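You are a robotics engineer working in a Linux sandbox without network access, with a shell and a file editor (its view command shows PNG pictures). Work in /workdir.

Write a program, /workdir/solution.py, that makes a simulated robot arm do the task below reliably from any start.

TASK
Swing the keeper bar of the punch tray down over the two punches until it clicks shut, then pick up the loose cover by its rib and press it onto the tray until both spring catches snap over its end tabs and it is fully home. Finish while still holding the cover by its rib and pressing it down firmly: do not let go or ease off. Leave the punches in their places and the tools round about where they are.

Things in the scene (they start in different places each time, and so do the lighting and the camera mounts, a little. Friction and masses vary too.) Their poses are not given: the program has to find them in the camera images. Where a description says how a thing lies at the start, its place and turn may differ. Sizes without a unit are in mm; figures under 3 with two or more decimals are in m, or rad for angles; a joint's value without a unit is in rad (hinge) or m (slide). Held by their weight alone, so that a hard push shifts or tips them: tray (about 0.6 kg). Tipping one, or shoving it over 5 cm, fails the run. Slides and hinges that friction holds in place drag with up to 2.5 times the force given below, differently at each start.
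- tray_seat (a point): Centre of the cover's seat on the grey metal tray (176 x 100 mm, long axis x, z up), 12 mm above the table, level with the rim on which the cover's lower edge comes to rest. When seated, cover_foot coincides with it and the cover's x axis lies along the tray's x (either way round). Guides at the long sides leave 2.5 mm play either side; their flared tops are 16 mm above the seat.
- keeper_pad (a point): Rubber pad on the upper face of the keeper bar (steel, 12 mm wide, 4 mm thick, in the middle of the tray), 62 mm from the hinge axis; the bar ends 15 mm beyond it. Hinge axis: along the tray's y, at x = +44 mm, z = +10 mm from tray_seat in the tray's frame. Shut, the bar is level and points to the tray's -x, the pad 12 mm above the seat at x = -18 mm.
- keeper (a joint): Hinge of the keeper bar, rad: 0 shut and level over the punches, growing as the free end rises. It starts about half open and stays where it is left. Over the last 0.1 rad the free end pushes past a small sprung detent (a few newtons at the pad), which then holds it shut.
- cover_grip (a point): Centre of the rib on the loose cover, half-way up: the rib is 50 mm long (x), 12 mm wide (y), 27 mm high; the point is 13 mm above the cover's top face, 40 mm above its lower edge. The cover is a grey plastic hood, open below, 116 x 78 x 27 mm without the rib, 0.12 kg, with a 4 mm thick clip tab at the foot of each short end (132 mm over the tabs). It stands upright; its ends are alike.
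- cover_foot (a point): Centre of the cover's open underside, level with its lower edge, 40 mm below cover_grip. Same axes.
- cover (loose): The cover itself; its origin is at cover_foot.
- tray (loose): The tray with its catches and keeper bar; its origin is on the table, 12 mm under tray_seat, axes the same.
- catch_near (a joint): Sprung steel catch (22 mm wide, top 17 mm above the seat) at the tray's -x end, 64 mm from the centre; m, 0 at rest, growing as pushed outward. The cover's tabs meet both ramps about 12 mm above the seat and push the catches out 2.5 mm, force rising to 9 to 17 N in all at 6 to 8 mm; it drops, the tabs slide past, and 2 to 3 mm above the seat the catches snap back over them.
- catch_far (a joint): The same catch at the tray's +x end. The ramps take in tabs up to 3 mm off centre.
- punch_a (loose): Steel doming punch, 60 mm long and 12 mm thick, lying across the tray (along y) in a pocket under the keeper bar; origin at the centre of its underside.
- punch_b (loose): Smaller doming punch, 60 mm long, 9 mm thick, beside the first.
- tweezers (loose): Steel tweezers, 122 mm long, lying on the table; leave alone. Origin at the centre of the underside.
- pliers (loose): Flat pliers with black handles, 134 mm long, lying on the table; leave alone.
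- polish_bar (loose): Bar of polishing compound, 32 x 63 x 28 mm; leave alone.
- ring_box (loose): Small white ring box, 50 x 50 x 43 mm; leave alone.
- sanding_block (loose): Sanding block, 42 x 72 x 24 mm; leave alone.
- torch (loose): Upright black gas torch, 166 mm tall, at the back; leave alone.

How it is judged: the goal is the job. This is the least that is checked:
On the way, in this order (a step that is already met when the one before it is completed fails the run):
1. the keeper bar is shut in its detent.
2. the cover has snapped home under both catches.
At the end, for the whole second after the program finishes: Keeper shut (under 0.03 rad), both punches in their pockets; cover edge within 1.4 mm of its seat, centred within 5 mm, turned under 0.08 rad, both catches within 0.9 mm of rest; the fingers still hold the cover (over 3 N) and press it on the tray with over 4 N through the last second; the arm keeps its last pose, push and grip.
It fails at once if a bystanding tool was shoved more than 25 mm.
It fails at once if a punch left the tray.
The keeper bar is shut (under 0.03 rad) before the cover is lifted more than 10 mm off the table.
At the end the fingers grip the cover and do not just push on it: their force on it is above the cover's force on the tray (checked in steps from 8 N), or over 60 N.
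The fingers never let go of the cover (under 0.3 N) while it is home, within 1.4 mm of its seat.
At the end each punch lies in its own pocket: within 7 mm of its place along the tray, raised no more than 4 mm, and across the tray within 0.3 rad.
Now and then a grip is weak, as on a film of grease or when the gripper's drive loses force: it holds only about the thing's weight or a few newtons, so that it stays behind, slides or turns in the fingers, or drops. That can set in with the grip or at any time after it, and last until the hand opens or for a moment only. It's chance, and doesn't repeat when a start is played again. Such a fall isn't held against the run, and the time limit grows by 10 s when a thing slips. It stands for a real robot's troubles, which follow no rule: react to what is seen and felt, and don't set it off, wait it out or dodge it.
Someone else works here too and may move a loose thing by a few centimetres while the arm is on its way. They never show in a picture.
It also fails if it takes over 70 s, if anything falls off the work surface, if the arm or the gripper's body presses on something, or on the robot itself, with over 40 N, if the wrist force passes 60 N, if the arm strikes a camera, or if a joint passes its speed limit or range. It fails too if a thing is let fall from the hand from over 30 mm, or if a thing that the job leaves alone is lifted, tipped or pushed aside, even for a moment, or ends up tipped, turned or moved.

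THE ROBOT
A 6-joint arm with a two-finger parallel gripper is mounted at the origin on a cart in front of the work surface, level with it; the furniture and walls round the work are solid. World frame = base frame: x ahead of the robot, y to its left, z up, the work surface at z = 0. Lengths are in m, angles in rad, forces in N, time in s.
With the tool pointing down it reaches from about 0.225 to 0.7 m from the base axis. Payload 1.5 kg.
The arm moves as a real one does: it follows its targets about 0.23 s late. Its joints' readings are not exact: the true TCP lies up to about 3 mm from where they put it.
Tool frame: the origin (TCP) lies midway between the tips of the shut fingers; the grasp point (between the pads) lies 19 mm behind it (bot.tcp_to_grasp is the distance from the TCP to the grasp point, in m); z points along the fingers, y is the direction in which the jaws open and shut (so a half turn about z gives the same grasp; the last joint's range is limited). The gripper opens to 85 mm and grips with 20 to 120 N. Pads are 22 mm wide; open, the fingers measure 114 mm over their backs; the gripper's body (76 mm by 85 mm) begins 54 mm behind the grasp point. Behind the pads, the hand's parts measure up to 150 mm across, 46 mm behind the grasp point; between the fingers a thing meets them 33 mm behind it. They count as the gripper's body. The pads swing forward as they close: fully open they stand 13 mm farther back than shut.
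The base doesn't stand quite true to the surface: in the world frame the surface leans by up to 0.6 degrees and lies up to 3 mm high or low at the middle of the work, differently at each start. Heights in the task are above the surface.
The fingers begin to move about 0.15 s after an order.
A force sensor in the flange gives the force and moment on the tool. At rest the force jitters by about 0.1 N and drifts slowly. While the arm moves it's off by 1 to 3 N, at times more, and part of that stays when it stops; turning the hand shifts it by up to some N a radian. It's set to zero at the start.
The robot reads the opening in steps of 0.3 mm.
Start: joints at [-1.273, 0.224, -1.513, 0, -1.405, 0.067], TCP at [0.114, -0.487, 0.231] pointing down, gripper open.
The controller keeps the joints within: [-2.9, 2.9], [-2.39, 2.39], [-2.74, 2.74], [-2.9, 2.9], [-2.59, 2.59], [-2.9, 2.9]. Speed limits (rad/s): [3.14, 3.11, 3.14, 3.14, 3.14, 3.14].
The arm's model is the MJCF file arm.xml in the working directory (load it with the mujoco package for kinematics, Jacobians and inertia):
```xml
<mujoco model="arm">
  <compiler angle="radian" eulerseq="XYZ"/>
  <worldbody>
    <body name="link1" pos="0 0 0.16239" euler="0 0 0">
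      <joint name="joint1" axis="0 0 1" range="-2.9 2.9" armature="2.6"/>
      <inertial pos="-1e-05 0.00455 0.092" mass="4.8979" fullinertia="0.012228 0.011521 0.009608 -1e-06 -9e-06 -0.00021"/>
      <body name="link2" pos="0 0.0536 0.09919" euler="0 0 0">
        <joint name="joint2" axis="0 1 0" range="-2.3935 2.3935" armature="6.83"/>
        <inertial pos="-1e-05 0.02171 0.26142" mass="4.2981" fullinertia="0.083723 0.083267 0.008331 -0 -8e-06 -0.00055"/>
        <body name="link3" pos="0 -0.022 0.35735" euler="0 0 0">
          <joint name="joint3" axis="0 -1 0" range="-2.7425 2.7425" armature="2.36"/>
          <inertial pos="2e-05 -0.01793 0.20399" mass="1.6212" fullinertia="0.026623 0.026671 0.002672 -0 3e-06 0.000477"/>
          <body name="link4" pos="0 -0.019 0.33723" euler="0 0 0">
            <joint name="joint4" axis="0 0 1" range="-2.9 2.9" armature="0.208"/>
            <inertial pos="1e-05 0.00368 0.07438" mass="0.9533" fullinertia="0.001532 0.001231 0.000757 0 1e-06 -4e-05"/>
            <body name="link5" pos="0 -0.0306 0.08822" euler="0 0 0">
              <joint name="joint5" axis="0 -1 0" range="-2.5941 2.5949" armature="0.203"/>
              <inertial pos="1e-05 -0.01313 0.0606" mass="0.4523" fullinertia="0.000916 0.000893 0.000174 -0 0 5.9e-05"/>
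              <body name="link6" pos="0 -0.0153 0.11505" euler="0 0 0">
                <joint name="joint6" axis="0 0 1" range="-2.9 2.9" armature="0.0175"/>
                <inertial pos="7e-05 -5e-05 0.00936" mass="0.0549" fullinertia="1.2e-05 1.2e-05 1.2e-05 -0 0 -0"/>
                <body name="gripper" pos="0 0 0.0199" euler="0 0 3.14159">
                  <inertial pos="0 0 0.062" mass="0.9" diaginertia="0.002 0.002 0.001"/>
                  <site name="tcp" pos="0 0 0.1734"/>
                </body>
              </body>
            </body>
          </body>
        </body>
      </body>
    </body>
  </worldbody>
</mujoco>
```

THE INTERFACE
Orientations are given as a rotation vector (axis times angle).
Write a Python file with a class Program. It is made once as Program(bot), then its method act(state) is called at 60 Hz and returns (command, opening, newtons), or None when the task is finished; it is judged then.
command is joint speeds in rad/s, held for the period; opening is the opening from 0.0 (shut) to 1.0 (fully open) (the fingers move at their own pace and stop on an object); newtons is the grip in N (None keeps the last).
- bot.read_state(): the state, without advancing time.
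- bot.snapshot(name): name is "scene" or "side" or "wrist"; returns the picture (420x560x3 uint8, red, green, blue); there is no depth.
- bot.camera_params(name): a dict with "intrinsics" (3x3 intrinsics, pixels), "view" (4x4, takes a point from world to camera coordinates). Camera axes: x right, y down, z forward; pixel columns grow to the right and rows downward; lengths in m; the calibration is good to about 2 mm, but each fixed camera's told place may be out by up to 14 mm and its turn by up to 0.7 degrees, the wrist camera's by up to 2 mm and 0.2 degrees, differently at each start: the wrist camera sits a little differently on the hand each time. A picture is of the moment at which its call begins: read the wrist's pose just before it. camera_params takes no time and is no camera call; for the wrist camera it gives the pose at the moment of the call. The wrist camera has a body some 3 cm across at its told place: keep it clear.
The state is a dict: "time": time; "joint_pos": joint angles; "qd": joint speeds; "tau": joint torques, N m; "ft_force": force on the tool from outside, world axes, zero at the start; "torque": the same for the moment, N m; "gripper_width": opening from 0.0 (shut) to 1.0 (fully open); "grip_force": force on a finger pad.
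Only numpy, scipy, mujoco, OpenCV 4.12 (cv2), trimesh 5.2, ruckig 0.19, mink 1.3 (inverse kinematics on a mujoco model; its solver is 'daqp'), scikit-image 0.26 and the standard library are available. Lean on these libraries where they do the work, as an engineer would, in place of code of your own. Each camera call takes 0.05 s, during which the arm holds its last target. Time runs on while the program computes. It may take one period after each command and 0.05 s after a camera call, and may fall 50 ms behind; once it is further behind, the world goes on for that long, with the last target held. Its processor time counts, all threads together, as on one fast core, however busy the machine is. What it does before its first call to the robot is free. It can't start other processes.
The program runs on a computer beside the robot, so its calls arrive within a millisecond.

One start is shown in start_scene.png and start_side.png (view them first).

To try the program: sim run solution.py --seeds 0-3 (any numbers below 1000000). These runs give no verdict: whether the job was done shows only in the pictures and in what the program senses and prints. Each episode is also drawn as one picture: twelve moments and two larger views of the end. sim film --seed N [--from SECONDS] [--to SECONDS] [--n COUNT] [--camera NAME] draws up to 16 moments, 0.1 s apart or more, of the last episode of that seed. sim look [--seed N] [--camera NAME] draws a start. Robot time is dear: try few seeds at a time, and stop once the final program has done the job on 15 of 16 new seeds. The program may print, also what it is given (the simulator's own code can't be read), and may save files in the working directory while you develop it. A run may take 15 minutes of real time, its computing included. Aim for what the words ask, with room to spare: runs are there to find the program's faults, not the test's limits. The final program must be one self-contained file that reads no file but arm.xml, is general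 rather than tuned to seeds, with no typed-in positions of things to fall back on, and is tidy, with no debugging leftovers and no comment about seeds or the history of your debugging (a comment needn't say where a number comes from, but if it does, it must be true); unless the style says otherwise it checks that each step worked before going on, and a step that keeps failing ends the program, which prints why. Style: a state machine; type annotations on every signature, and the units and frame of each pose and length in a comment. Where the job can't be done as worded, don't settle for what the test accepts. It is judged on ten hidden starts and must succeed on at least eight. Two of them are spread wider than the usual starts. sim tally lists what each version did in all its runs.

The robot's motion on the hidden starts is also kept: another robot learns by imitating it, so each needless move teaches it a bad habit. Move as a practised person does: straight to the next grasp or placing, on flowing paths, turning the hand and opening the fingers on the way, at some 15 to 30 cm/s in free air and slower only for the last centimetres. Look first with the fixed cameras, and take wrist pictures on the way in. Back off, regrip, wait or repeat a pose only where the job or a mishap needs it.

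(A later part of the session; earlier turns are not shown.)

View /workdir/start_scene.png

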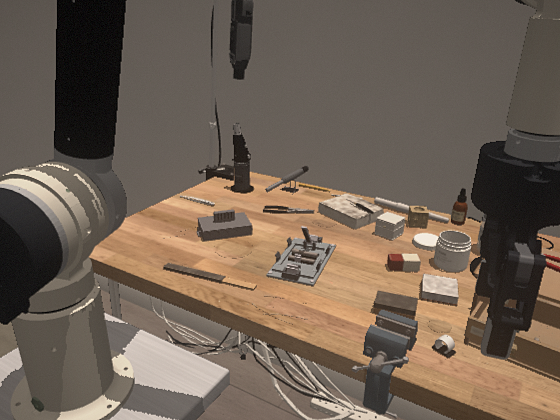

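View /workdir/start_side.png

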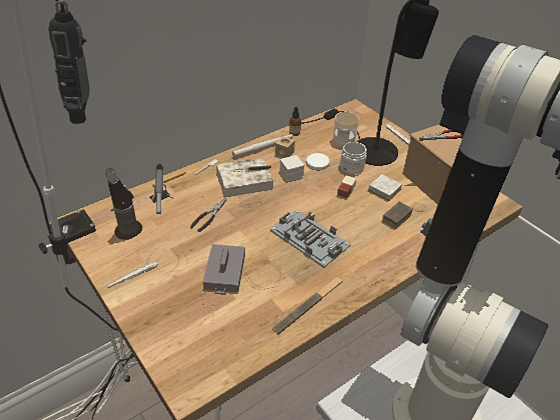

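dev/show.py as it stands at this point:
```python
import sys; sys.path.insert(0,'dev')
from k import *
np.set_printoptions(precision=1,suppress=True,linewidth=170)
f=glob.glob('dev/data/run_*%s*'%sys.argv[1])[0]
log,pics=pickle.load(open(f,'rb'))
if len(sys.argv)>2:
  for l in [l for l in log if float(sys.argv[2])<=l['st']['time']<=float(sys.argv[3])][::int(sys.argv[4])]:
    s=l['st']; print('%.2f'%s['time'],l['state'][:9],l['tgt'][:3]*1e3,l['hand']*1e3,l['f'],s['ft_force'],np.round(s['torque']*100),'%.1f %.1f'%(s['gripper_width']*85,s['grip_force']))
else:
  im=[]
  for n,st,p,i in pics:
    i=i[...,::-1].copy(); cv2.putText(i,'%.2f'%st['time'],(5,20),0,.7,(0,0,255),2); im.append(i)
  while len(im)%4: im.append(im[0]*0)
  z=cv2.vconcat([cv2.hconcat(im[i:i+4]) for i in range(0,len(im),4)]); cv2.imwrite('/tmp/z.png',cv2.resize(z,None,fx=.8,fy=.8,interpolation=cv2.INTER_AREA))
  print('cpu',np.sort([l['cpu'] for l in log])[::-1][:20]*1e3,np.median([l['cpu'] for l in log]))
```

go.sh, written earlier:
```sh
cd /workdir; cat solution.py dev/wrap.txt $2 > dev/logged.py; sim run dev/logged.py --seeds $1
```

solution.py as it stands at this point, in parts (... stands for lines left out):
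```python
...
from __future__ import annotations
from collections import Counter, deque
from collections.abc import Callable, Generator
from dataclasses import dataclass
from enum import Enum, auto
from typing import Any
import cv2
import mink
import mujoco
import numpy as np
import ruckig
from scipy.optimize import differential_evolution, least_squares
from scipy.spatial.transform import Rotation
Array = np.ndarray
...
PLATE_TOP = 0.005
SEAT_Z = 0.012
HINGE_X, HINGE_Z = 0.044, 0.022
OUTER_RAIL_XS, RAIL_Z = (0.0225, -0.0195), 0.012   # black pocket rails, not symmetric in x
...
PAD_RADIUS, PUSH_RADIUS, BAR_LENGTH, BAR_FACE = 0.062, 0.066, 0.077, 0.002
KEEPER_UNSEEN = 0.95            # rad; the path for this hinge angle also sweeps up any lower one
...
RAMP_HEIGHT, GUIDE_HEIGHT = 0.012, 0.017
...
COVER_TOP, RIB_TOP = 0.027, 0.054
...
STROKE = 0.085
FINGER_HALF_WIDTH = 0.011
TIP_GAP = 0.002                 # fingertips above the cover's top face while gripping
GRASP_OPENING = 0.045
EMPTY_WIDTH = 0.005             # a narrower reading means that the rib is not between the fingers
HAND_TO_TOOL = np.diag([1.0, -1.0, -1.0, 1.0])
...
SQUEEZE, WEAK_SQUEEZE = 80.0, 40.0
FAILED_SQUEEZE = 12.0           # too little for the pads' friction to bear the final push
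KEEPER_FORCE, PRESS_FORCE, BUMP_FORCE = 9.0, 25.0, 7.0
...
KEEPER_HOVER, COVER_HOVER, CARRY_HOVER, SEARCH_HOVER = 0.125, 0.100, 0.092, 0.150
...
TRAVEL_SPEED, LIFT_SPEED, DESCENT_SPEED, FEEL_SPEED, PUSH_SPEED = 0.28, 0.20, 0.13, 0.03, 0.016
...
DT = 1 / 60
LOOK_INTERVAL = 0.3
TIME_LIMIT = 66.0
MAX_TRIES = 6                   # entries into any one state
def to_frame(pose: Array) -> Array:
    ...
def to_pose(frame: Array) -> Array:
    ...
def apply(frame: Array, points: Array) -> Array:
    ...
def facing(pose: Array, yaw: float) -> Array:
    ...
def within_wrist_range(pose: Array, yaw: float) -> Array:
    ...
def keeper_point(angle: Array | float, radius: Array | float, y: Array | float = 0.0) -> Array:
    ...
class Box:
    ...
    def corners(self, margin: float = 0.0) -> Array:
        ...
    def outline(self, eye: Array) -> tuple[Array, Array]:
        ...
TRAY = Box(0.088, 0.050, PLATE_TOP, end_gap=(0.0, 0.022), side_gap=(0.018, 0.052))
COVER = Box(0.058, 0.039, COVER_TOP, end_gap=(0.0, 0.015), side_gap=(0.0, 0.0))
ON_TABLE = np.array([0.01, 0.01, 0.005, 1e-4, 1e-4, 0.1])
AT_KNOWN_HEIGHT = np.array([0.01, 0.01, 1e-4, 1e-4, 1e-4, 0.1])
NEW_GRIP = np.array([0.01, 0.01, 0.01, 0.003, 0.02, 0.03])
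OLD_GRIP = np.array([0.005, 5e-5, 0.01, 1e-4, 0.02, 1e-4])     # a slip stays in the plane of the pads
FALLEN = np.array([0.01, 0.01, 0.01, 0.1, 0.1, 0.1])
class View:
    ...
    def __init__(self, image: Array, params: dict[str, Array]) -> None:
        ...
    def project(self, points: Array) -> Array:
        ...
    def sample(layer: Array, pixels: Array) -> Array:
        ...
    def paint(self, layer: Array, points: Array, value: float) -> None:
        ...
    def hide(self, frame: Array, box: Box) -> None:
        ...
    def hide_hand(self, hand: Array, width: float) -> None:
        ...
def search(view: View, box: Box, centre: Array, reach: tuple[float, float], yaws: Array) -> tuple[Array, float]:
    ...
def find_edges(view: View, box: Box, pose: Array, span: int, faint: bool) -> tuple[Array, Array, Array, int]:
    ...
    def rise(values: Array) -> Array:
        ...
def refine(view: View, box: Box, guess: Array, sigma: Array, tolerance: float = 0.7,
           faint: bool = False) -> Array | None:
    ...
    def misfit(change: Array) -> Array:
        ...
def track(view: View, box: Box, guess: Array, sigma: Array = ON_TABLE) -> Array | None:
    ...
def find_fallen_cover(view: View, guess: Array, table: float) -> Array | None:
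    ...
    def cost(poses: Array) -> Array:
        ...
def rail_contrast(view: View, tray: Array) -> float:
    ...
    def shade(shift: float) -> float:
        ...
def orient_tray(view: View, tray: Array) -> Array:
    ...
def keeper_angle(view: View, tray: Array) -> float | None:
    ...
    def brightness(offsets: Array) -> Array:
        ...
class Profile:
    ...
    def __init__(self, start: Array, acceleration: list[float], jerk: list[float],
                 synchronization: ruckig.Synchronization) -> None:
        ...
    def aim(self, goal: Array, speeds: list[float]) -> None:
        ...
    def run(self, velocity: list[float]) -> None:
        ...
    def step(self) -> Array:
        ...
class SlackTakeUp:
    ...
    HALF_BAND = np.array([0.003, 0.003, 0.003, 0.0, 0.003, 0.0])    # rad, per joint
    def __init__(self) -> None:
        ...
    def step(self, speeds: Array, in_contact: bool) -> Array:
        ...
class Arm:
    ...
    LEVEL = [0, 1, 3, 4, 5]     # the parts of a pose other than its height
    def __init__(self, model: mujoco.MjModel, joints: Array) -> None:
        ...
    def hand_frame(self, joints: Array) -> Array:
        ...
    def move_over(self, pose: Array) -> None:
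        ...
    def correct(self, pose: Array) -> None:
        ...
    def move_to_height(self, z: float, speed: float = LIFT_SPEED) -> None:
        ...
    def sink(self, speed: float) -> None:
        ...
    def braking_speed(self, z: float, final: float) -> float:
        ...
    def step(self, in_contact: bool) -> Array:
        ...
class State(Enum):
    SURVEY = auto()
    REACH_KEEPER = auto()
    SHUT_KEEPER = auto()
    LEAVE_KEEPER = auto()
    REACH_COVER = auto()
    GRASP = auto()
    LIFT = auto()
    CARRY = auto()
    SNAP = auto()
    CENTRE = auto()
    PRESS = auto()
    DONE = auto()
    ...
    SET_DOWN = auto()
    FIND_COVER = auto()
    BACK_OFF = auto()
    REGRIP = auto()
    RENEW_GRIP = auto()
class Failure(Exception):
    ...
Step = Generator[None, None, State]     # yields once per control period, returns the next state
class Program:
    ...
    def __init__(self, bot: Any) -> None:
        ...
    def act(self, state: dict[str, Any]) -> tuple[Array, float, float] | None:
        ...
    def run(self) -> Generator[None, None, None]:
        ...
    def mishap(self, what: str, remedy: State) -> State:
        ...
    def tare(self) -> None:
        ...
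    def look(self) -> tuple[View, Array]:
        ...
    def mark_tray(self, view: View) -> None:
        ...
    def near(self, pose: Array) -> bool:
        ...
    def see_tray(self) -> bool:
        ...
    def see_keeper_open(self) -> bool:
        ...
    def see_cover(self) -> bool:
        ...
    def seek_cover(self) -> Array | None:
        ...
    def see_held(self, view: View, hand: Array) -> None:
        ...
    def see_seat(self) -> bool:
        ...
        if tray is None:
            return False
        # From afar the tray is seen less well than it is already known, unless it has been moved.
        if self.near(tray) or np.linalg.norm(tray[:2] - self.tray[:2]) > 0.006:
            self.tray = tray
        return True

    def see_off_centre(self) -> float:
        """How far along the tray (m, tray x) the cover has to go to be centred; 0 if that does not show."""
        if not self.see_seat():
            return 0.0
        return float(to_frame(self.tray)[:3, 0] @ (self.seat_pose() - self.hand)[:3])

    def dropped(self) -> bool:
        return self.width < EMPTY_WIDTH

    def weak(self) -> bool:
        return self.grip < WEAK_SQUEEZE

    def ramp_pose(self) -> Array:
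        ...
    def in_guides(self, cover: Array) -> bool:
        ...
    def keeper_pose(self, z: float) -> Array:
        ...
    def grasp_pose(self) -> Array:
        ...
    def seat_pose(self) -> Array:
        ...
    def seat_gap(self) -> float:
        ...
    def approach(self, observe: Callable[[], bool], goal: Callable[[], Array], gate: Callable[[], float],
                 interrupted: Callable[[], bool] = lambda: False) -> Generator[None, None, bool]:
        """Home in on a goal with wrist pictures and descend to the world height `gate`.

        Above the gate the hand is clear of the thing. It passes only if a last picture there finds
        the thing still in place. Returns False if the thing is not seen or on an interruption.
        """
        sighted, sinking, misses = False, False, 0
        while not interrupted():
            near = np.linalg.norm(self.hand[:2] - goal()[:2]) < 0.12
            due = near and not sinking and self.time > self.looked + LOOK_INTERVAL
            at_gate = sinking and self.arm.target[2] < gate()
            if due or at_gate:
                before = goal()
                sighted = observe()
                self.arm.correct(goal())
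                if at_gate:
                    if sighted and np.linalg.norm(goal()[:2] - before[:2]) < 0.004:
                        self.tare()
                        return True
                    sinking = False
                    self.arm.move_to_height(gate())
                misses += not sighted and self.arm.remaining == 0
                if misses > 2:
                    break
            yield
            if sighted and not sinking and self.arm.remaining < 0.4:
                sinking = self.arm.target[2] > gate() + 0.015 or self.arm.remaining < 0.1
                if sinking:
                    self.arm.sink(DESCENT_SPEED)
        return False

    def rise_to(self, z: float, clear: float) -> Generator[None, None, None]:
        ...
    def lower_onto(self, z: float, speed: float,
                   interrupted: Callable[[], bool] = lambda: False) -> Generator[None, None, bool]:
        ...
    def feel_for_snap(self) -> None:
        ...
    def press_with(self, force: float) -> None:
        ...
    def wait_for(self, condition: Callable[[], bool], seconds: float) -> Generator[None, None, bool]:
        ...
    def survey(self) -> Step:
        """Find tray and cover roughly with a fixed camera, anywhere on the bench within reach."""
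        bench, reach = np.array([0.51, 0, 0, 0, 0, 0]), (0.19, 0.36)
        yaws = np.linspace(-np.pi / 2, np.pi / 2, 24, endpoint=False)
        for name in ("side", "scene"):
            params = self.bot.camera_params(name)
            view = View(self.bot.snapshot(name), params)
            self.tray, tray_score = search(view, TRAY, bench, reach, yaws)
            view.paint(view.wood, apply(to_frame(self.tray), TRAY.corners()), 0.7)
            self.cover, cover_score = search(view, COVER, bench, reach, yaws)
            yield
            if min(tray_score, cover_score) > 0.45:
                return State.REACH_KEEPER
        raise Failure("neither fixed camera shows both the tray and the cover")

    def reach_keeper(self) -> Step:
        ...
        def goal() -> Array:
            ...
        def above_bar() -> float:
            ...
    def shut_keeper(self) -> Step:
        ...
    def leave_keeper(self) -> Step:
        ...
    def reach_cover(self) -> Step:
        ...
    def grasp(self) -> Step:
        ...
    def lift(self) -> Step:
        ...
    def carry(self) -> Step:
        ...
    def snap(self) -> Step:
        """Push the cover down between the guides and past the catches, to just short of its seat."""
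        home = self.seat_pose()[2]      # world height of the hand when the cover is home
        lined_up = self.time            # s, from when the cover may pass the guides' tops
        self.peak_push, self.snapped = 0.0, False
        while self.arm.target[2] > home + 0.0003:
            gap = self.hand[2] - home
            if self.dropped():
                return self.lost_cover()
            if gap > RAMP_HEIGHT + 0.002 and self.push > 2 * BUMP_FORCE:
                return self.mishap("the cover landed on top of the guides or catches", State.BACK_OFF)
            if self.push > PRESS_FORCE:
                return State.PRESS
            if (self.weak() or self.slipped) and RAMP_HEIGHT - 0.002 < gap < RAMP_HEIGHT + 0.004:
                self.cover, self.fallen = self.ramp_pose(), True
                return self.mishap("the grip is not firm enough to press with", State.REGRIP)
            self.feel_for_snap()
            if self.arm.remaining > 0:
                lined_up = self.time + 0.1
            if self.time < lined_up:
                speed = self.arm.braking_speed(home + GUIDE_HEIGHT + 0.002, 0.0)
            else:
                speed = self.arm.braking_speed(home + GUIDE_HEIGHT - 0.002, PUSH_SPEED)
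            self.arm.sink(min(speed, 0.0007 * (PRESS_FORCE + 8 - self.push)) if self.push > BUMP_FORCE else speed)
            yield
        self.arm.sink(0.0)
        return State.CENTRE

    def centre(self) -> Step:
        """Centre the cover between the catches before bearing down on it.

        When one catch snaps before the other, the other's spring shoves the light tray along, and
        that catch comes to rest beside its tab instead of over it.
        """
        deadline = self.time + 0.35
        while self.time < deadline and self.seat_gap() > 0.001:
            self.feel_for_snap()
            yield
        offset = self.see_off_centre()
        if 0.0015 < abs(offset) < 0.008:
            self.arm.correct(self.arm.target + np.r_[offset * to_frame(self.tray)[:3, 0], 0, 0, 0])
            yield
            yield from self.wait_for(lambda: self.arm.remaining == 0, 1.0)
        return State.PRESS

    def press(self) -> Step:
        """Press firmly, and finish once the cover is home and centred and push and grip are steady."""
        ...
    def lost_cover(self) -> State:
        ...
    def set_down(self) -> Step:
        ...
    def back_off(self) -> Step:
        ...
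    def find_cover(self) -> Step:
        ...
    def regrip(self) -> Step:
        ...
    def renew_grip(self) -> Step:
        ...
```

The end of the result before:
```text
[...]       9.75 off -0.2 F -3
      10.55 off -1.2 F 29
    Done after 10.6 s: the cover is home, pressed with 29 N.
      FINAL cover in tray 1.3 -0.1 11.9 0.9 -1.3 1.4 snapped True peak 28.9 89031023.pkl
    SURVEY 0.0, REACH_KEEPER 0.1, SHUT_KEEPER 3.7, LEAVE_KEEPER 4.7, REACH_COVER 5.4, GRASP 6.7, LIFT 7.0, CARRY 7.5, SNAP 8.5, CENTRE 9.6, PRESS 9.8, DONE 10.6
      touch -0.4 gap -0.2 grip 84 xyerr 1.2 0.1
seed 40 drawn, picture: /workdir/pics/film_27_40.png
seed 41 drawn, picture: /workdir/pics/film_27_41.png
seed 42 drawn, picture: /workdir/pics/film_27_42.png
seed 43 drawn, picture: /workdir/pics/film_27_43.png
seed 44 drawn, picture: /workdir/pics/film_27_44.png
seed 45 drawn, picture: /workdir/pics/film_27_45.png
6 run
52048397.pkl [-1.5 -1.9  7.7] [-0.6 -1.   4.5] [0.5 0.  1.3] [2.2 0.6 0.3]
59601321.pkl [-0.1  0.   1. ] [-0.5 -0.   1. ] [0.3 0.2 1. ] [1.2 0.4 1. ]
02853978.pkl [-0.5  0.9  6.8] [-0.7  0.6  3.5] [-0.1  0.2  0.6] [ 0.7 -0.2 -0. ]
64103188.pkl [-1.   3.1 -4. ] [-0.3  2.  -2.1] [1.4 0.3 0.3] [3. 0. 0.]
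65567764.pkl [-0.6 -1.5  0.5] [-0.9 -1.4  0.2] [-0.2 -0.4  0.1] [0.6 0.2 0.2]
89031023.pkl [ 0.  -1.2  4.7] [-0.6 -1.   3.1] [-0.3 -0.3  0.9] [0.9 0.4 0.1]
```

```bash
cd /workdir; python dev/show.py 65567764 11.1 13.8 5 | cut -c1-140; python dev/show.py 02853978 9.7 11.1 5 | cut -c1-140; python - <<'E'
import pickle,glob,numpy as np
for k in ('65567764','02853978'):
    log,_=pickle.load(open(glob.glob('/workdir/dev/data/run_*%s*'%k)[0],'rb')); p=None
    for l in log:
        if l['state'] in('SNAP','CENTRE','PRESS','DONE') and (p is None or np.any(p!=l['tray'])): p=l['tray']; print(k,round(l['st']['time'],2),np.round(p[:2]*1e3,1))
E
```

```text
11.10 SNAP [473.2 173.8  40. ] [473.8 174.   44.7   0.3  -1.3 -29.5] [6.2] [-5.9 -0.2  3.8] [ 3. 50. 11.] 10.6 79.9
11.18 SNAP [473.2 173.8  38.6] [473.7 173.9  43.    0.3  -1.3 -29.5] [3.3] [-5.  -0.3  1.7] [ 5. 29. 11.] 10.6 79.7
11.27 CENTRE [473.2 173.8  38. ] [473.6 173.8  41.3   0.2  -1.  -29.5] [-0.4] [-3.3 -0.7 -2.9] [ 5. 16. 10.] 10.6 79.0
11.35 CENTRE [473.2 173.8  38. ] [473.6 173.8  39.7   0.2  -1.1 -29.6] [0.2] [-4.2 -1.  -1. ] [-2.  0. 11.] 10.6 78.9
11.48 CENTRE [472.8 173.8  38. ] [473.7 173.9  39.    0.2  -1.2 -29.6] [3.2] [-4.5 -0.6  1.7] [-8. -2.  9.] 10.6 79.4
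11.57 CENTRE [471.2 173.8  38. ] [473.9 174.   39.    0.5  -1.7 -29.5] [2.9] [-4.5 -0.8  1.4] [-9. -2. 10.] 10.6 79.3
11.65 CENTRE [470.3 173.8  38. ] [473.8 174.   38.8   0.6  -2.1 -29.4] [4.5] [-3.7 -0.7  3.3] [ -6. -27.  12.] 10.6 79.7
11.73 PRESS [470.3 173.8  38. ] [473.6 174.1  38.5   0.6  -3.1 -29.5] [12.5] [-1.9 -1.9  9.3] [-46. -77.  11.] 10.6 80.8
11.82 PRESS [470.3 173.8  37.4] [473.3 174.2  38.5   0.9  -3.9 -29.5] [10.7] [-1.5 -1.1  9. ] [-35. -77.  13.] 10.6 80.5
11.90 PRESS [470.3 173.8  36.9] [473.  174.3  38.5   1.   -4.3 -29.4] [13.2] [-0.6 -2.  11.9] [-50. -83.  11.] 10.6 80.9
11.98 PRESS [470.3 173.8  36.5] [473.  174.3  38.5   1.1  -4.5 -29.5] [17.4] [-1.8 -2.3 16.3] [-58. -68.  12.] 10.6 81.5
12.07 PRESS [470.3 173.8  36.3] [473.  174.3  38.5   1.1  -4.6 -29.5] [20.2] [-3.6 -0.9 18.9] [-35. -37.  12.] 10.6 81.8
12.15 PRESS [470.3 173.8  36.2] [473.  174.3  38.5   1.1  -4.7 -29.5] [22.9] [-4.2 -1.8 21.5] [-41. -22.  13.] 10.6 82.1
12.23 PRESS [470.3 173.8  36.2] [473.  174.3  38.5   1.1  -4.8 -29.5] [24.6] [-4.9 -1.6 23.1] [-45. -11.  13.] 10.6 82.3
12.32 PRESS [470.3 173.8  36.2] [473.  174.3  38.5   1.1  -4.8 -29.5] [25.6] [-5.1 -1.6 24.2] [-46.  -4.  11.] 10.6 82.5
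12.50 CENTRE [470.2 173.9  36.2] [473.  174.3  38.5   1.1  -4.8 -29.5] [26.7] [-5.7 -1.8 25.2] [-48.   3.  12.] 10.6 82.6
12.58 CENTRE [469.4 173.9  36.2] [473.  174.3  38.5   1.1  -4.8 -29.5] [27.] [-5.7 -1.6 25.6] [-47.   6.  12.] 10.6 82.6
12.67 CENTRE [468.1 173.9  36.2] [473.  174.3  38.5   0.9  -5.  -29.4] [28.9] [-5.2 -2.8 28. ] [-61.  -2.  11.] 10.6 83.3
12.75 CENTRE [467.9 173.9  36.2] [473.  174.3  38.5   0.3  -5.7 -29. ] [33.7] [-4.  -3.7 31.2] [-72. -17.   6.] 10.6 83.9
12.83 PRESS [467.9 173.9  36.2] [473.  174.3  38.5   0.5  -7.5 -28.8] [30.8] [-1.1 -3.5 28.9] [-77. -58.   6.] 10.6 83.4
12.92 PRESS [467.9 173.9  36.2] [473.1 174.3  38.5   0.8  -8.8 -28.8] [28.9] [ 0.5 -3.4 27.2] [-76. -85.   6.] 10.6 83.2
13.00 PRESS [467.9 173.9  36.2] [473.1 174.3  38.5   0.9  -9.5 -28.8] [28.5] [ 1.5 -3.4 26.8] [-76. -92.   6.] 10.6 83.1
13.18 CENTRE [467.8 173.9  36.2] [473.1 174.3  38.5   1.1  -9.9 -28.9] [28.2] [ 1.9 -3.1 26.5] [ -75. -101.    6.] 10.6 83.1
13.27 CENTRE [467.  174.   36.2] [473.1 174.3  38.5   1.1 -10.  -28.9] [28.] [ 1.9 -3.2 26.5] [ -75. -101.    7.] 10.6 83.1
13.35 CENTRE [465.7 174.   36.2] [473.1 174.3  38.5   1.1 -10.3 -28.9] [27.7] [ 2.7 -3.4 26. ] [ -78. -114.    7.] 10.6 83.0
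13.43 CENTRE [465.4 174.   36.2] [472.7 174.4  38.5   1.2 -10.6 -28.8] [27.9] [ 2.3 -2.  26.3] [ -57. -107.    8.] 10.6 83.0
13.52 PRESS [465.4 174.   36.2] [471.9 174.6  38.5   1.4 -10.7 -28.5] [27.2] [ 2.1 -1.7 25.7] [ -44. -106.    9.] 10.6 82.9
13.60 PRESS [465.4 174.   36.2] [471.4 174.7  38.5   1.4 -10.7 -28.3] [26.7] [ 2.7 -1.4 24.9] [ -42. -106.    9.] 10.6 82.9
13.68 PRESS [465.4 174.   36.2] [471.1 174.8  38.5   1.4 -10.7 -28.2] [26.7] [ 2.6 -1.2 24.8] [ -42. -107.    7.] 10.6 82.9
9.70 SNAP [ 470.1 -138.1   46.1] [ 470.8 -138.2   50.9    0.1   -1.5 -264.5] [5.7] [-1.1 -1.2  4.6] [ 5. 43. -1.] 10.6 80.2
9.78 CENTRE [ 470.1 -138.1   44.9] [ 470.8 -138.2   49.3    0.2   -1.7 -264.5] [3.6] [-0.6 -1.3  2.3] [-0. 20.  0.] 10.6 79.8
9.87 CENTRE [ 470.1 -138.1   44.9] [ 470.6 -138.2   47.4    0.2   -1.4 -264.5] [-1.9] [ 2.  -2.4 -3.7] [-10.  -3.  -0.] 10.6 79.0
10.00 CENTRE [ 470.1 -138.    44.9] [ 470.3 -138.1   45.8    0.1   -0.3 -264.5] [0.8] [ 0.4 -1.7 -0.2] [-9. -6.  2.] 10.6 79.2
10.08 CENTRE [ 469.2 -137.4   44.9] [ 470.6 -138.2   45.7    0.1   -1.3 -264.5] [1.8] [ 0.  -2.1  0.6] [-10.  -3.   1.] 10.6 79.4
10.17 CENTRE [ 467.4 -137.2   44.9] [ 470.7 -138.2   45.7    0.1   -1.7 -264.5] [1.6] [ 0.9 -2.5  0.5] [-14. -14.   2.] 10.6 79.4
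10.25 CENTRE [ 466.8 -137.2   44.9] [ 470.4 -138.1   45.2    0.1   -1.8 -264.8] [7.9] [ 0.8 -0.5  7.5] [ -8. -51.   8.] 10.6 80.5
10.33 PRESS [ 466.8 -137.2   44.6] [ 470.1 -138.1   45.1   -0.1   -3.4 -264.6] [6.7] [ 2.  -1.9  5.2] [-35. -62.   6.] 10.6 80.2
10.42 PRESS [ 466.8 -137.2   43.9] [ 469.2 -138.1   45.    -0.6   -3.2 -264.3] [7.6] [ 1.7 -2.1  6.6] [-43. -68.   3.] 10.6 80.3
10.50 PRESS [ 466.8 -137.2   43.3] [ 469.1 -138.1   44.9   -0.7   -3.7 -264.2] [9.9] [ 1.3 -1.   9.2] [-31. -73.   8.] 10.6 80.7
10.58 PRESS [ 466.8 -137.2   42.8] [ 469.1 -138.1   44.8   -0.6   -3.9 -264.2] [14.9] [ 0.6  0.5 14. ] [ -7. -57.   7.] 10.6 81.4
10.67 PRESS [ 466.8 -137.2   42.5] [ 469.1 -138.    44.8   -0.6   -4.  -264.2] [18.6] [-0.6  1.7 17.7] [  7. -38.   8.] 10.6 81.9
10.75 PRESS [ 466.8 -137.2   42.4] [ 469.1 -138.    44.8   -0.6   -4.1 -264.2] [21.7] [-1.4  2.3 20.8] [ 17. -19.   6.] 10.6 82.4
10.83 PRESS [ 466.8 -137.2   42.3] [ 469.1 -138.1   44.8   -0.6   -4.2 -264.2] [24.1] [-2.4  2.9 23. ] [23. -4.  7.] 10.6 82.7
10.92 PRESS [ 466.8 -137.2   42.3] [ 469.1 -138.    44.8   -0.6   -4.2 -264.1] [25.6] [-2.9  2.9 24.6] [28.  6.  7.] 10.6 82.9
11.00 PRESS [ 466.8 -137.2   42.3] [ 469.1 -138.1   44.8   -0.6   -4.3 -264.2] [26.7] [-3.3  3.1 25.5] [31. 12.  5.] 10.6 83.1
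65567764 10.07 [472.7 173.7]
65567764 11.37 [470.1 173.6]
65567764 12.38 [470.1 173.6]
65567764 13.07 [470.1 173.6]
65567764 13.75 [470.2 173.6]
02853978 8.58 [ 469.4 -139.1]
02853978 9.93 [ 466.6 -138.6]
02853978 11.02 [ 466.5 -138.6]
```

```bash
cd /workdir; python - <<'E'
exec(open('dev/ed.py').read())
block("        offset = self.see_off_centre()\n","        return State.PRESS\n\n    def press(",'''        offset = self.see_off_centre()
        if 0.0013 < abs(offset) < 0.008:
            # The arm is soft sideways: it must be led past the mark, the more so against friction.
            lead = (1.3 + max(self.push, 0.0) / 20) * offset
            self.arm.correct(self.arm.target + np.r_[lead * to_frame(self.tray)[:3, 0], 0, 0, 0])
            if self.push < PRESS_FORCE - 10:
                self.arm.move_to_height(self.arm.target[2] + 0.0008, FEEL_SPEED)
            yield from self.wait_for(lambda: self.off_centre() * np.sign(offset) < 0.001, 0.8)
''')
block("    def see_off_centre(","    def dropped(",'''    def off_centre(self) -> float:
        """How far the held cover has to go to be centred between the catches: m, along the tray's x."""
        return float(to_frame(self.tray)[:3, 0] @ (self.seat_pose() - self.hand)[:3])

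    def see_off_centre(self) -> float:
        """`off_centre` from a fresh picture; 0 if the tray does not show."""
        return self.off_centre() if self.see_seat() else 0.0

''')
rep("while self.arm.target[2] > home + 0.0003:","while self.arm.target[2] > home + 0.0005:")
rep("self.seat_gap() > 0.001:","self.seat_gap() > 0.0013:")
rep("before[:2]) < 0.004:","before[:2]) < 0.008:")
rep("min(tray_score, cover_score) > 0.45","min(tray_score, cover_score) > 0.5")
save()
E
sh dev/go.sh 41,44,46,47,48 | grep -v "survey\| seat \| keeper True\| cover True"
```

```text
seed 41: ran (15.92 s)
  peaks (forces smoothed over 0.04 s; joint_speed as a share of its limit): {'wrist_N': 43.24, 'joint_speed': 0.32}; upsets: ['cover was moved 15 mm at 2.3 s']
  printed:
    6.9 s: the grip does not hold the cover; going to SET_DOWN.
      9.30 held 0.3 -1.3 -26.7 1.0 8.7 1.6
      12.05 off -3.0 F -2
      13.38 off -3.1 F 25
    13.4 s: the cover is off centre; going to CENTRE.
      13.38 off -3.0 F 25
      14.50 off -1.5 F 35
    Done after 14.6 s: the cover is home, pressed with 35 N.
      FINAL cover in tray 2.0 -0.4 11.5 0.4 -9.5 -0.5 snapped True peak 35.2 89356000.pkl
    SURVEY 0.0, REACH_KEEPER 0.1, SHUT_KEEPER 2.6, LEAVE_KEEPER 3.8, REACH_COVER 4.5, GRASP 6.2, LIFT 6.7, SET_DOWN 6.9, REACH_COVER 7.2, GRASP 8.5, LIFT 8.9, CARRY 9.4, SNAP 10.8, CENTRE 11.9, PRESS 12.5, CENTRE 13.4, PRESS 14.2, DONE 14.6
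      touch -2.2 gap -0.5 grip 84 xyerr 1.4 -0.8
seed 44: ran (13.37 s)
  peaks (forces smoothed over 0.04 s; joint_speed as a share of its limit): {'wrist_N': 33.96, 'joint_speed': 0.54}
  printed:
      7.53 held -0.7 0.1 -27.4 1.3 5.0 0.2
      10.17 off -1.9 F -0
      11.95 off -1.4 F 29
    Done after 12.0 s: the cover is home, pressed with 29 N.
      FINAL cover in tray 1.7 1.1 10.1 3.9 -4.4 -1.1 snapped True peak 28.6 64704748.pkl
    SURVEY 0.0, REACH_KEEPER 0.1, SHUT_KEEPER 3.6, LEAVE_KEEPER 4.6, REACH_COVER 5.3, GRASP 6.7, LIFT 7.1, CARRY 7.6, SNAP 8.9, CENTRE 9.9, PRESS 10.5, DONE 12.0
      touch -0.9 gap -1.9 grip 56 xyerr 1.5 0.9
seed 46: ran (12.57 s)
  peaks (forces smoothed over 0.04 s; joint_speed as a share of its limit): {'wrist_N': 30.36, 'joint_speed': 0.44}
  printed:
      7.38 held -0.2 -1.1 -28.8 -2.0 -4.0 2.2
      10.35 off 0.6 F -5
      11.15 off 0.3 F 30
    Done after 11.2 s: the cover is home, pressed with 30 N.
      FINAL cover in tray -0.2 -0.7 11.7 -3.7 -6.3 0.1 snapped True peak 29.5 79488989.pkl
    SURVEY 0.0, REACH_KEEPER 0.1, SHUT_KEEPER 2.8, LEAVE_KEEPER 3.9, REACH_COVER 4.5, GRASP 6.5, LIFT 7.0, CARRY 7.5, SNAP 9.1, CENTRE 10.2, PRESS 10.3, DONE 11.2
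      touch -0.4 gap -0.3 grip 84 xyerr -0.2 -0.7
seed 47: ran (12.9 s)
  peaks (forces smoothed over 0.04 s; joint_speed as a share of its limit): {'wrist_N': 27.27, 'joint_speed': 0.35}
  printed:
      7.87 held -0.3 -1.0 -30.6 -0.6 -1.7 0.4
      11.18 off 1.0 F 23
      11.48 off 0.8 F 24
    Done after 11.6 s: the cover is home, pressed with 24 N.
      FINAL cover in tray -0.7 2.2 12.3 -0.7 -4.5 6.5 snapped True peak 23.7 62891890.pkl
    SURVEY 0.0, REACH_KEEPER 0.1, SHUT_KEEPER 3.6, LEAVE_KEEPER 4.4, REACH_COVER 5.1, GRASP 7.0, LIFT 7.4, CARRY 7.9, SNAP 9.5, CENTRE 10.8, PRESS 11.2, DONE 11.6
      touch 2.1 gap 0.3 grip 82 xyerr -1.3 1.9
seed 48: ran (13.03 s)
  peaks (forces smoothed over 0.04 s; joint_speed as a share of its limit): {'wrist_N': 23.93, 'joint_speed': 0.25}; upsets: ['cover was moved 16 mm at 4.8 s']
  printed:
      7.12 held -0.9 0.1 -30.0 2.3 2.9 -1.4
      10.05 off -1.8 F -3
      11.62 off -1.4 F 24
    Done after 11.7 s: the cover is home, pressed with 24 N.
      FINAL cover in tray 1.6 -0.1 11.4 0.5 -2.6 -0.7 snapped True peak 23.6 29661430.pkl
    SURVEY 0.0, REACH_KEEPER 0.1, SHUT_KEEPER 2.7, LEAVE_KEEPER 3.7, REACH_COVER 4.3, GRASP 6.3, LIFT 6.7, CARRY 7.2, SNAP 8.8, CENTRE 9.9, PRESS 10.4, DONE 11.7
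      touch 0.1 gap -0.6 grip 83 xyerr 1.4 -0.3
seed 41 drawn, picture: /workdir/pics/film_32_41.png
seed 44 drawn, picture: /workdir/pics/film_32_44.png
seed 46 drawn, picture: /workdir/pics/film_32_46.png
seed 47 drawn, picture: /workdir/pics/film_32_47.png
seed 48 drawn, picture: /workdir/pics/film_32_48.png
5 run
```

```bash
cd /workdir; python dev/show.py 89356000 11.8 14.6 5 | cut -c1-140; echo; python dev/show.py 29661430 9.9 11.5 5 | cut -c1-140; echo; python dev/show.py 62891890 9.3 11.5 6 | cut -c1-140;  python - <<'E'
import pickle,glob,numpy as np
for k in ('89356000','29661430','62891890'):
    log,_=pickle.load(open(glob.glob('/workdir/dev/data/run_*%s*'%k)[0],'rb')); p=None
    for l in log:
        if l['state'] in('CARRY','SNAP','CENTRE','PRESS','DONE') and (p is None or np.any(p!=l['tray'])): p=l['tray']; print(k,round(l['st']['time'],2),np.round(p[[0,1,2,5]]*1e3,1))
E
```

```text
11.80 SNAP [ 469.4 -137.9   46.1] [ 469.9 -137.9   50.8   -0.3   -0.9 -264.5] [8.4] [-1.4 -0.9  6.3] [12. 57.  0.] 10.6 80.3
11.88 CENTRE [ 469.4 -137.9   44.8] [ 470.1 -138.    49.3   -0.2   -1.4 -264.5] [3.7] [-1.4 -1.2  1.8] [ 4. 31. -0.] 10.6 79.9
11.97 CENTRE [ 469.4 -137.9   44.6] [ 469.9 -138.    47.6   -0.2   -1.1 -264.6] [0.8] [-0.3 -1.3 -1.1] [ 1. 25.  1.] 10.6 79.4
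12.05 CENTRE [ 469.4 -137.9   44.6] [ 470.  -138.    46.    -0.2   -1.7 -264.6] [-2.3] [-0.2 -2.  -3.9] [-3. 11.  1.] 10.6 78.9
12.18 CENTRE [ 468.8 -137.4   45.3] [ 469.7 -138.    45.3   -0.2   -0.4 -264.7] [0.6] [-0.1 -1.6 -1.4] [-6.  0.  0.] 10.6 79.1
12.27 CENTRE [ 466.9 -136.8   45.4] [ 469.7 -138.    45.3   -0.2   -0.4 -264.7] [0.9] [ 0.  -2.  -0.8] [-6.  0.  1.] 10.6 79.1
12.35 CENTRE [ 465.7 -136.8   45.4] [ 469.  -137.8   44.9   -0.3    0.6 -265. ] [3.7] [ 1.1 -1.6  2.5] [-22. -38.   5.] 10.6 79.8
12.43 CENTRE [ 465.6 -136.8   45.4] [ 468.4 -137.7   44.9   -0.2   -0.7 -265.1] [2.8] [ 0.7 -1.8  0.5] [-16. -20.   0.] 10.6 79.6
12.52 PRESS [ 465.6 -136.8   45. ] [ 467.1 -137.4   45.1   -0.2   -0.7 -265.1] [-1.3] [ 1.2 -2.3 -3.1] [-15. -34.   1.] 10.6 79.0
12.60 PRESS [ 465.6 -136.8   44.1] [ 466.4 -137.3   45.4   -0.2   -0.9 -265.1] [-0.3] [ 1.2 -2.1 -2.1] [-14. -28.   1.] 10.6 79.1
12.68 PRESS [ 465.6 -136.8   43.1] [ 466.3 -137.2   45.3   -0.2   -1.2 -265.1] [0.5] [ 1.2 -2.5 -1.5] [-15. -24.   1.] 10.6 79.2
12.77 PRESS [ 465.6 -136.8   42.2] [ 466.2 -137.2   45.    -0.2   -1.4 -265.1] [0.4] [ 0.6 -2.2 -1.1] [-11. -13.   1.] 10.6 79.2
12.85 PRESS [ 465.6 -136.8   41.4] [ 466.2 -137.2   44.8   -0.2   -1.9 -265.1] [3.4] [-0.4 -1.4  1.7] [-17.  -1.  -0.] 10.6 79.6
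12.93 PRESS [ 465.6 -136.8   40.6] [ 466.6 -137.3   44.7   -0.1   -3.6 -265.1] [4.] [-0.  -1.6  2.2] [-19.  -2.  -2.] 10.6 79.7
13.02 PRESS [ 465.6 -136.8   39.8] [ 467.  -137.4   44.4   -0.1   -4.9 -265.1] [6.9] [-1.  -0.9  5.8] [-21.  -3.  -1.] 10.6 80.3
13.10 PRESS [ 465.6 -136.8   39.4] [ 467.1 -137.4   44.1   -0.1   -4.9 -265. ] [24.] [-4.6  2.2 22.5] [ 5. 39. -0.] 10.6 82.7
13.18 PRESS [ 465.6 -136.8   39.4] [ 467.1 -137.4   44.1   -0.1   -4.9 -265. ] [24.2] [-4.3  1.7 22.3] [ 8. 39. -0.] 10.6 82.7
13.27 PRESS [ 465.6 -136.8   39.4] [ 467.4 -137.5   44.1   -0.1   -6.  -265. ] [24.6] [-5.2  0.5 22.7] [-21.  59.  -0.] 10.6 82.9
13.35 PRESS [ 465.6 -136.8   39.3] [ 467.6 -137.6   44.1   -0.1   -6.5 -265. ] [24.6] [-5.4 -0.1 22.9] [-26.  64.   0.] 10.6 82.9
13.53 CENTRE [ 465.4 -136.6   39.3] [ 467.7 -137.6   44.1   -0.1   -7.  -265. ] [24.7] [-5.  -0.1 23. ] [-27.  68.  -2.] 10.6 82.9
13.62 CENTRE [ 463.6 -135.5   39.3] [ 467.7 -137.6   44.1   -0.1   -7.1 -265. ] [24.7] [-5.5  0.  22.7] [-26.  68.  -0.] 10.6 82.9
13.70 CENTRE [ 460.5 -134.9   39.3] [ 467.8 -137.6   44.1   -0.1   -7.5 -265.4] [27.7] [-5.2  0.2 27.8] [-21.  67.   3.] 10.6 83.3
13.78 CENTRE [ 458.5 -134.9   39.3] [ 467.8 -137.7   44.1   -0.3   -8.3 -265.8] [48.5] [-4.   3.4 46.6] [33. 50.  2.] 10.6 86.1
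13.87 CENTRE [ 458.3 -134.9   39.3] [ 467.8 -137.7   44.1   -0.1  -12.4 -265.9] [42.] [ 2.3  0.9 39.6] [  4. -40.   4.] 10.6 85.4
13.95 CENTRE [ 458.3 -134.9   39.3] [ 467.9 -137.7   44.1    0.2  -17.6 -265.9] [34.7] [ 8.6 -1.3 32.4] [ -28. -135.    2.] 10.6 84.2
14.03 CENTRE [ 458.3 -134.9   39.3] [ 467.  -137.6   44.1   -0.3  -18.1 -265.6] [35.] [ 7.8 -2.3 33.2] [ -41. -118.   -2.] 10.6 84.3
14.12 CENTRE [ 458.3 -134.9   39.3] [ 466.5 -137.6   44.1   -0.5  -18.1 -265.5] [34.9] [ 8.  -2.8 32.8] [ -46. -117.   -0.] 10.6 84.3
14.20 PRESS [ 458.3 -134.9   39.3] [ 466.2 -137.6   44.1   -0.6  -18.2 -265.4] [34.7] [ 8.1 -2.9 32.8] [ -48. -118.    0.] 10.6 84.3
14.28 PRESS [ 458.3 -134.9   39.3] [ 466.1 -137.6   44.1   -0.6  -18.2 -265.4] [34.9] [ 8.1 -2.7 33.1] [ -49. -116.    0.] 10.6 84.3
14.37 PRESS [ 458.3 -134.9   39.3] [ 466.  -137.5   44.1   -0.6  -18.2 -265.4] [34.9] [ 8.  -2.6 33.4] [ -48. -119.   -0.] 10.6 84.3
14.45 PRESS [ 458.3 -134.9   39.3] [ 466.  -137.5   44.1   -0.6  -18.2 -265.4] [35.] [ 8.4 -2.9 33.1] [ -50. -119.   -0.] 10.6 84.3

9.90 CENTRE [ 500.  -138.8   41.2] [ 500.5 -139.    45.6   -0.    -1.3 -143.4] [4.6] [-2.8  3.   3.3] [ 1. 40.  3.] 10.3 80.0
9.98 CENTRE [ 500.  -138.8   41.2] [ 500.3 -138.9   43.8    0.    -0.9 -143.4] [0.9] [-1.3  2.9 -0.7] [-2. 35.  4.] 10.3 79.5
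10.12 CENTRE [ 500.  -138.7   41.2] [ 500.4 -138.9   41.9    0.    -0.9 -143.4] [-0.9] [-0.5  2.5 -1.4] [-5.  1.  2.] 10.3 79.1
10.20 CENTRE [ 499.2 -138.4   42. ] [ 500.4 -138.9   41.8    0.    -0.8 -143.4] [0.7] [-0.4  2.9 -0.4] [-5. -2.  1.] 10.3 79.1
10.28 CENTRE [ 497.9 -138.4   42. ] [ 500.3 -138.9   41.8    0.    -0.8 -143.4] [0.3] [-0.2  3.2 -1. ] [-6. -0.  4.] 10.3 79.2
10.37 PRESS [ 497.7 -138.4   42. ] [ 499.6 -138.8   41.3    0.1    0.6 -143.4] [1.7] [0.6 2.5 1.3] [-17. -24.   4.] 10.3 79.6
10.45 PRESS [ 497.7 -138.4   41.3] [ 499.2 -138.7   41.4    0.1   -0.2 -143.4] [1.3] [ 0.2  2.3 -0.4] [-11. -11.   4.] 10.3 79.4
10.53 PRESS [ 497.7 -138.4   40.3] [ 498.2 -138.5   41.3    0.1    0.6 -143.4] [-0.5] [-0.1  2.4 -0.9] [-14. -25.   3.] 10.3 79.2
10.62 PRESS [ 497.7 -138.4   39.5] [ 498.1 -138.4   41.2    0.1    0.4 -143.3] [5.8] [-1.1  3.6  4.7] [-3. -2.  4.] 10.3 80.1
10.70 PRESS [ 497.7 -138.4   38.8] [ 498.4 -138.7   41.    -0.5   -0.7 -143. ] [6.6] [-1.3  3.6  5.3] [-9. -2.  3.] 10.3 80.3
10.78 PRESS [ 497.7 -138.4   38.2] [ 498.5 -138.8   40.9   -0.8   -1.5 -142.9] [9.2] [-1.9  4.3  8.1] [-9.  6.  1.] 10.3 80.7
10.87 PRESS [ 497.7 -138.4   37.6] [ 498.7 -138.8   40.8   -0.9   -2.2 -142.8] [11.6] [-3.   4.  10.7] [-8. 19.  1.] 10.3 81.0
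10.95 PRESS [ 497.7 -138.4   37.2] [ 498.8 -138.9   40.8   -1.1   -2.7 -142.7] [14.1] [-3.4  4.8 13. ] [-3. 33. -0.] 10.3 81.4
11.03 PRESS [ 497.7 -138.4   36.8] [ 499.  -139.    40.8   -1.3   -3.3 -142.6] [16.2] [-4.3  4.6 15. ] [-0. 48. -1.] 10.3 81.6
11.12 PRESS [ 497.7 -138.4   36.5] [ 499.1 -139.    40.8   -1.4   -3.8 -142.6] [17.9] [-4.5  4.6 16.6] [ 5. 59.  0.] 10.3 81.8
11.20 PRESS [ 497.7 -138.4   36.3] [ 499.2 -139.1   40.8   -1.5   -4.2 -142.5] [19.8] [-5.3  5.  18.6] [10. 68. -0.] 10.3 82.1
11.28 PRESS [ 497.7 -138.4   36.1] [ 499.3 -139.1   40.8   -1.6   -4.6 -142.5] [20.9] [-5.8  5.1 19.4] [12. 76.  0.] 10.3 82.4
11.37 PRESS [ 497.7 -138.4   36. ] [ 499.4 -139.2   40.8   -1.7   -4.9 -142.4] [21.9] [-5.7  5.1 20.5] [13. 82.  0.] 10.3 82.6
11.45 PRESS [ 497.7 -138.4   35.9] [ 499.4 -139.2   40.8   -1.8   -5.1 -142.4] [22.5] [-6.1  5.2 21. ] [15. 88.  2.] 10.3 82.7

9.30 CARRY [520.5 139.4  87.6] [ 518.8  108.1   91.1    2.8   -5.7 -162.7] [-1.6] [ 4.3  2.1 -1.9] [  6. -13.   9.] 10.3 78.7
9.40 CARRY [521.8 151.2  81.2] [520.2 120.1  91.2   2.3  -6.3 -45.4] [-2.6] [ 3.7  2.8 -2.6] [  6. -12.  10.] 10.3 78.7
9.50 CARRY [523.2 157.8  68.7] [521.9 132.8  90.    2.1  -7.7  62.3] [-0.1] [ 4.2  2.1 -0.6] [ 10. -17.  10.] 10.3 78.7
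9.65 SNAP [523.7 159.7  56.6] [522.4 147.7  80.1   0.7  -3.6 175.4] [0.8] [ 3.5  4.2 -1.1] [ 16. -16.  10.] 10.3 78.7
9.75 SNAP [522.2 160.8  51.5] [522.6 152.9  71.2   0.4  -2.2 214.3] [1.5] [ 2.3  1.6 -0. ] [ 13. -13.  11.] 10.3 78.7
9.85 SNAP [521.9 160.9  51.3] [524.1 156.9  62.7   0.7  -4.8 236.9] [-0.4] [ 4.5  3.2 -2.2] [ 12. -15.  11.] 10.3 78.7
9.95 SNAP [521.9 160.9  51.2] [525.  159.6  57.9   0.9  -7.1 249.4] [0.] [ 3.7  2.5 -1.3] [ 11. -17.  10.] 10.3 78.7
10.05 SNAP [521.9 160.9  49.8] [524.4 160.6  55.3   0.8  -6.7 255.5] [0.6] [ 3.4  2.6 -0.9] [ 10. -11.  12.] 10.3 78.8
10.15 SNAP [521.9 160.9  48.2] [523.1 160.8  53.    0.4  -3.5 258.3] [2.] [1.7 2.6 0.6] [ 4. 13. 11.] 10.3 78.9
10.25 SNAP [521.9 160.9  46.6] [522.7 160.9  51.    0.3  -2.5 259.5] [5.3] [2.8 2.3 4.1] [ 1.  1. 10.] 10.3 79.4
10.35 SNAP [521.9 160.9  45. ] [523.1 161.2  49.9   0.4  -3.4 260. ] [7.5] [2.2 1.9 6.2] [-1. 11. 10.] 10.3 79.7
10.45 SNAP [521.9 160.9  43.4] [523.3 161.3  48.8   0.4  -3.6 260.3] [10.3] [1.5 2.3 8.5] [ 1. 22.  8.] 10.3 80.0
10.55 SNAP [521.9 160.9  41.8] [523.4 161.3  47.5   0.2  -3.9 260.4] [10.6] [1.3 1.1 8.4] [-18.  -8.   5.] 10.3 80.1
10.65 SNAP [521.9 160.9  40.2] [523.  161.2  45.4   0.1  -3.  260.5] [4.] [2.  1.9 2.2] [3. 4. 7.] 10.3 79.4
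10.75 SNAP [521.9 160.9  38.6] [522.6 161.   43.   -0.   -2.  260.5] [-0.3] [ 3.4  2.7 -3.2] [ 14. -21.   9.] 10.3 78.5
10.85 CENTRE [521.9 160.9  37.1] [521.9 160.7  40.6  -0.2   0.1 260.8] [0.6] [ 3.2  3.1 -1.1] [ 12. -15.  12.] 10.3 78.8
10.95 CENTRE [521.9 160.9  36.9] [522.1 160.8  40.3  -0.2  -0.4 260.8] [13.9] [ 0.8  2.8 12.6] [-8. 48. 10.] 10.3 80.6
11.05 CENTRE [521.9 160.9  36.9] [522.6 160.9  40.3  -0.2  -1.8 260.9] [21.4] [-0.6  2.  21. ] [-29.  84.   9.] 10.3 81.8
11.15 CENTRE [521.9 160.9  36.9] [522.6 161.   40.3  -0.2  -1.8 260.8] [23.6] [-0.9  1.3 22. ] [-31.  87.  10.] 10.3 81.9
11.30 PRESS [521.9 160.9  36.9] [522.7 161.   40.3  -0.2  -2.  260.8] [23.5] [-0.9  1.6 21.4] [-34.  88.  11.] 10.3 82.0
11.40 PRESS [521.9 160.9  36.8] [522.9 161.   40.3  -0.1  -2.7 260.9] [23.4] [-1.   1.2 21.7] [-41.  93.  13.] 10.3 82.2
89356000 9.37 [ 468.9 -139.2    5.8 -262.9]
89356000 10.82 [ 469.4 -139.2    6.1 -263.3]
89356000 12.05 [ 467.  -138.7    5.9 -264.4]
89356000 13.38 [ 464.7 -138.1    5.9 -263.8]
89356000 14.5 [ 464.6 -138.     5.9 -263.3]
29661430 7.18 [ 499.4 -138.8   -1.  -144.4]
29661430 8.77 [ 499.2 -138.6   -0.6 -144.5]
29661430 10.05 [ 497.8 -138.8   -0.5 -143.4]
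29661430 11.62 [ 497.3 -138.8   -0.7 -142.6]
62891890 7.93 [524.1 158.3  -3.9 252. ]
62891890 9.53 [521.9 159.9  -5.5 261.1]
62891890 11.18 [524.2 158.1  -2.6 255. ]
62891890 11.48 [524.2 158.1  -2.5 254.8]
```

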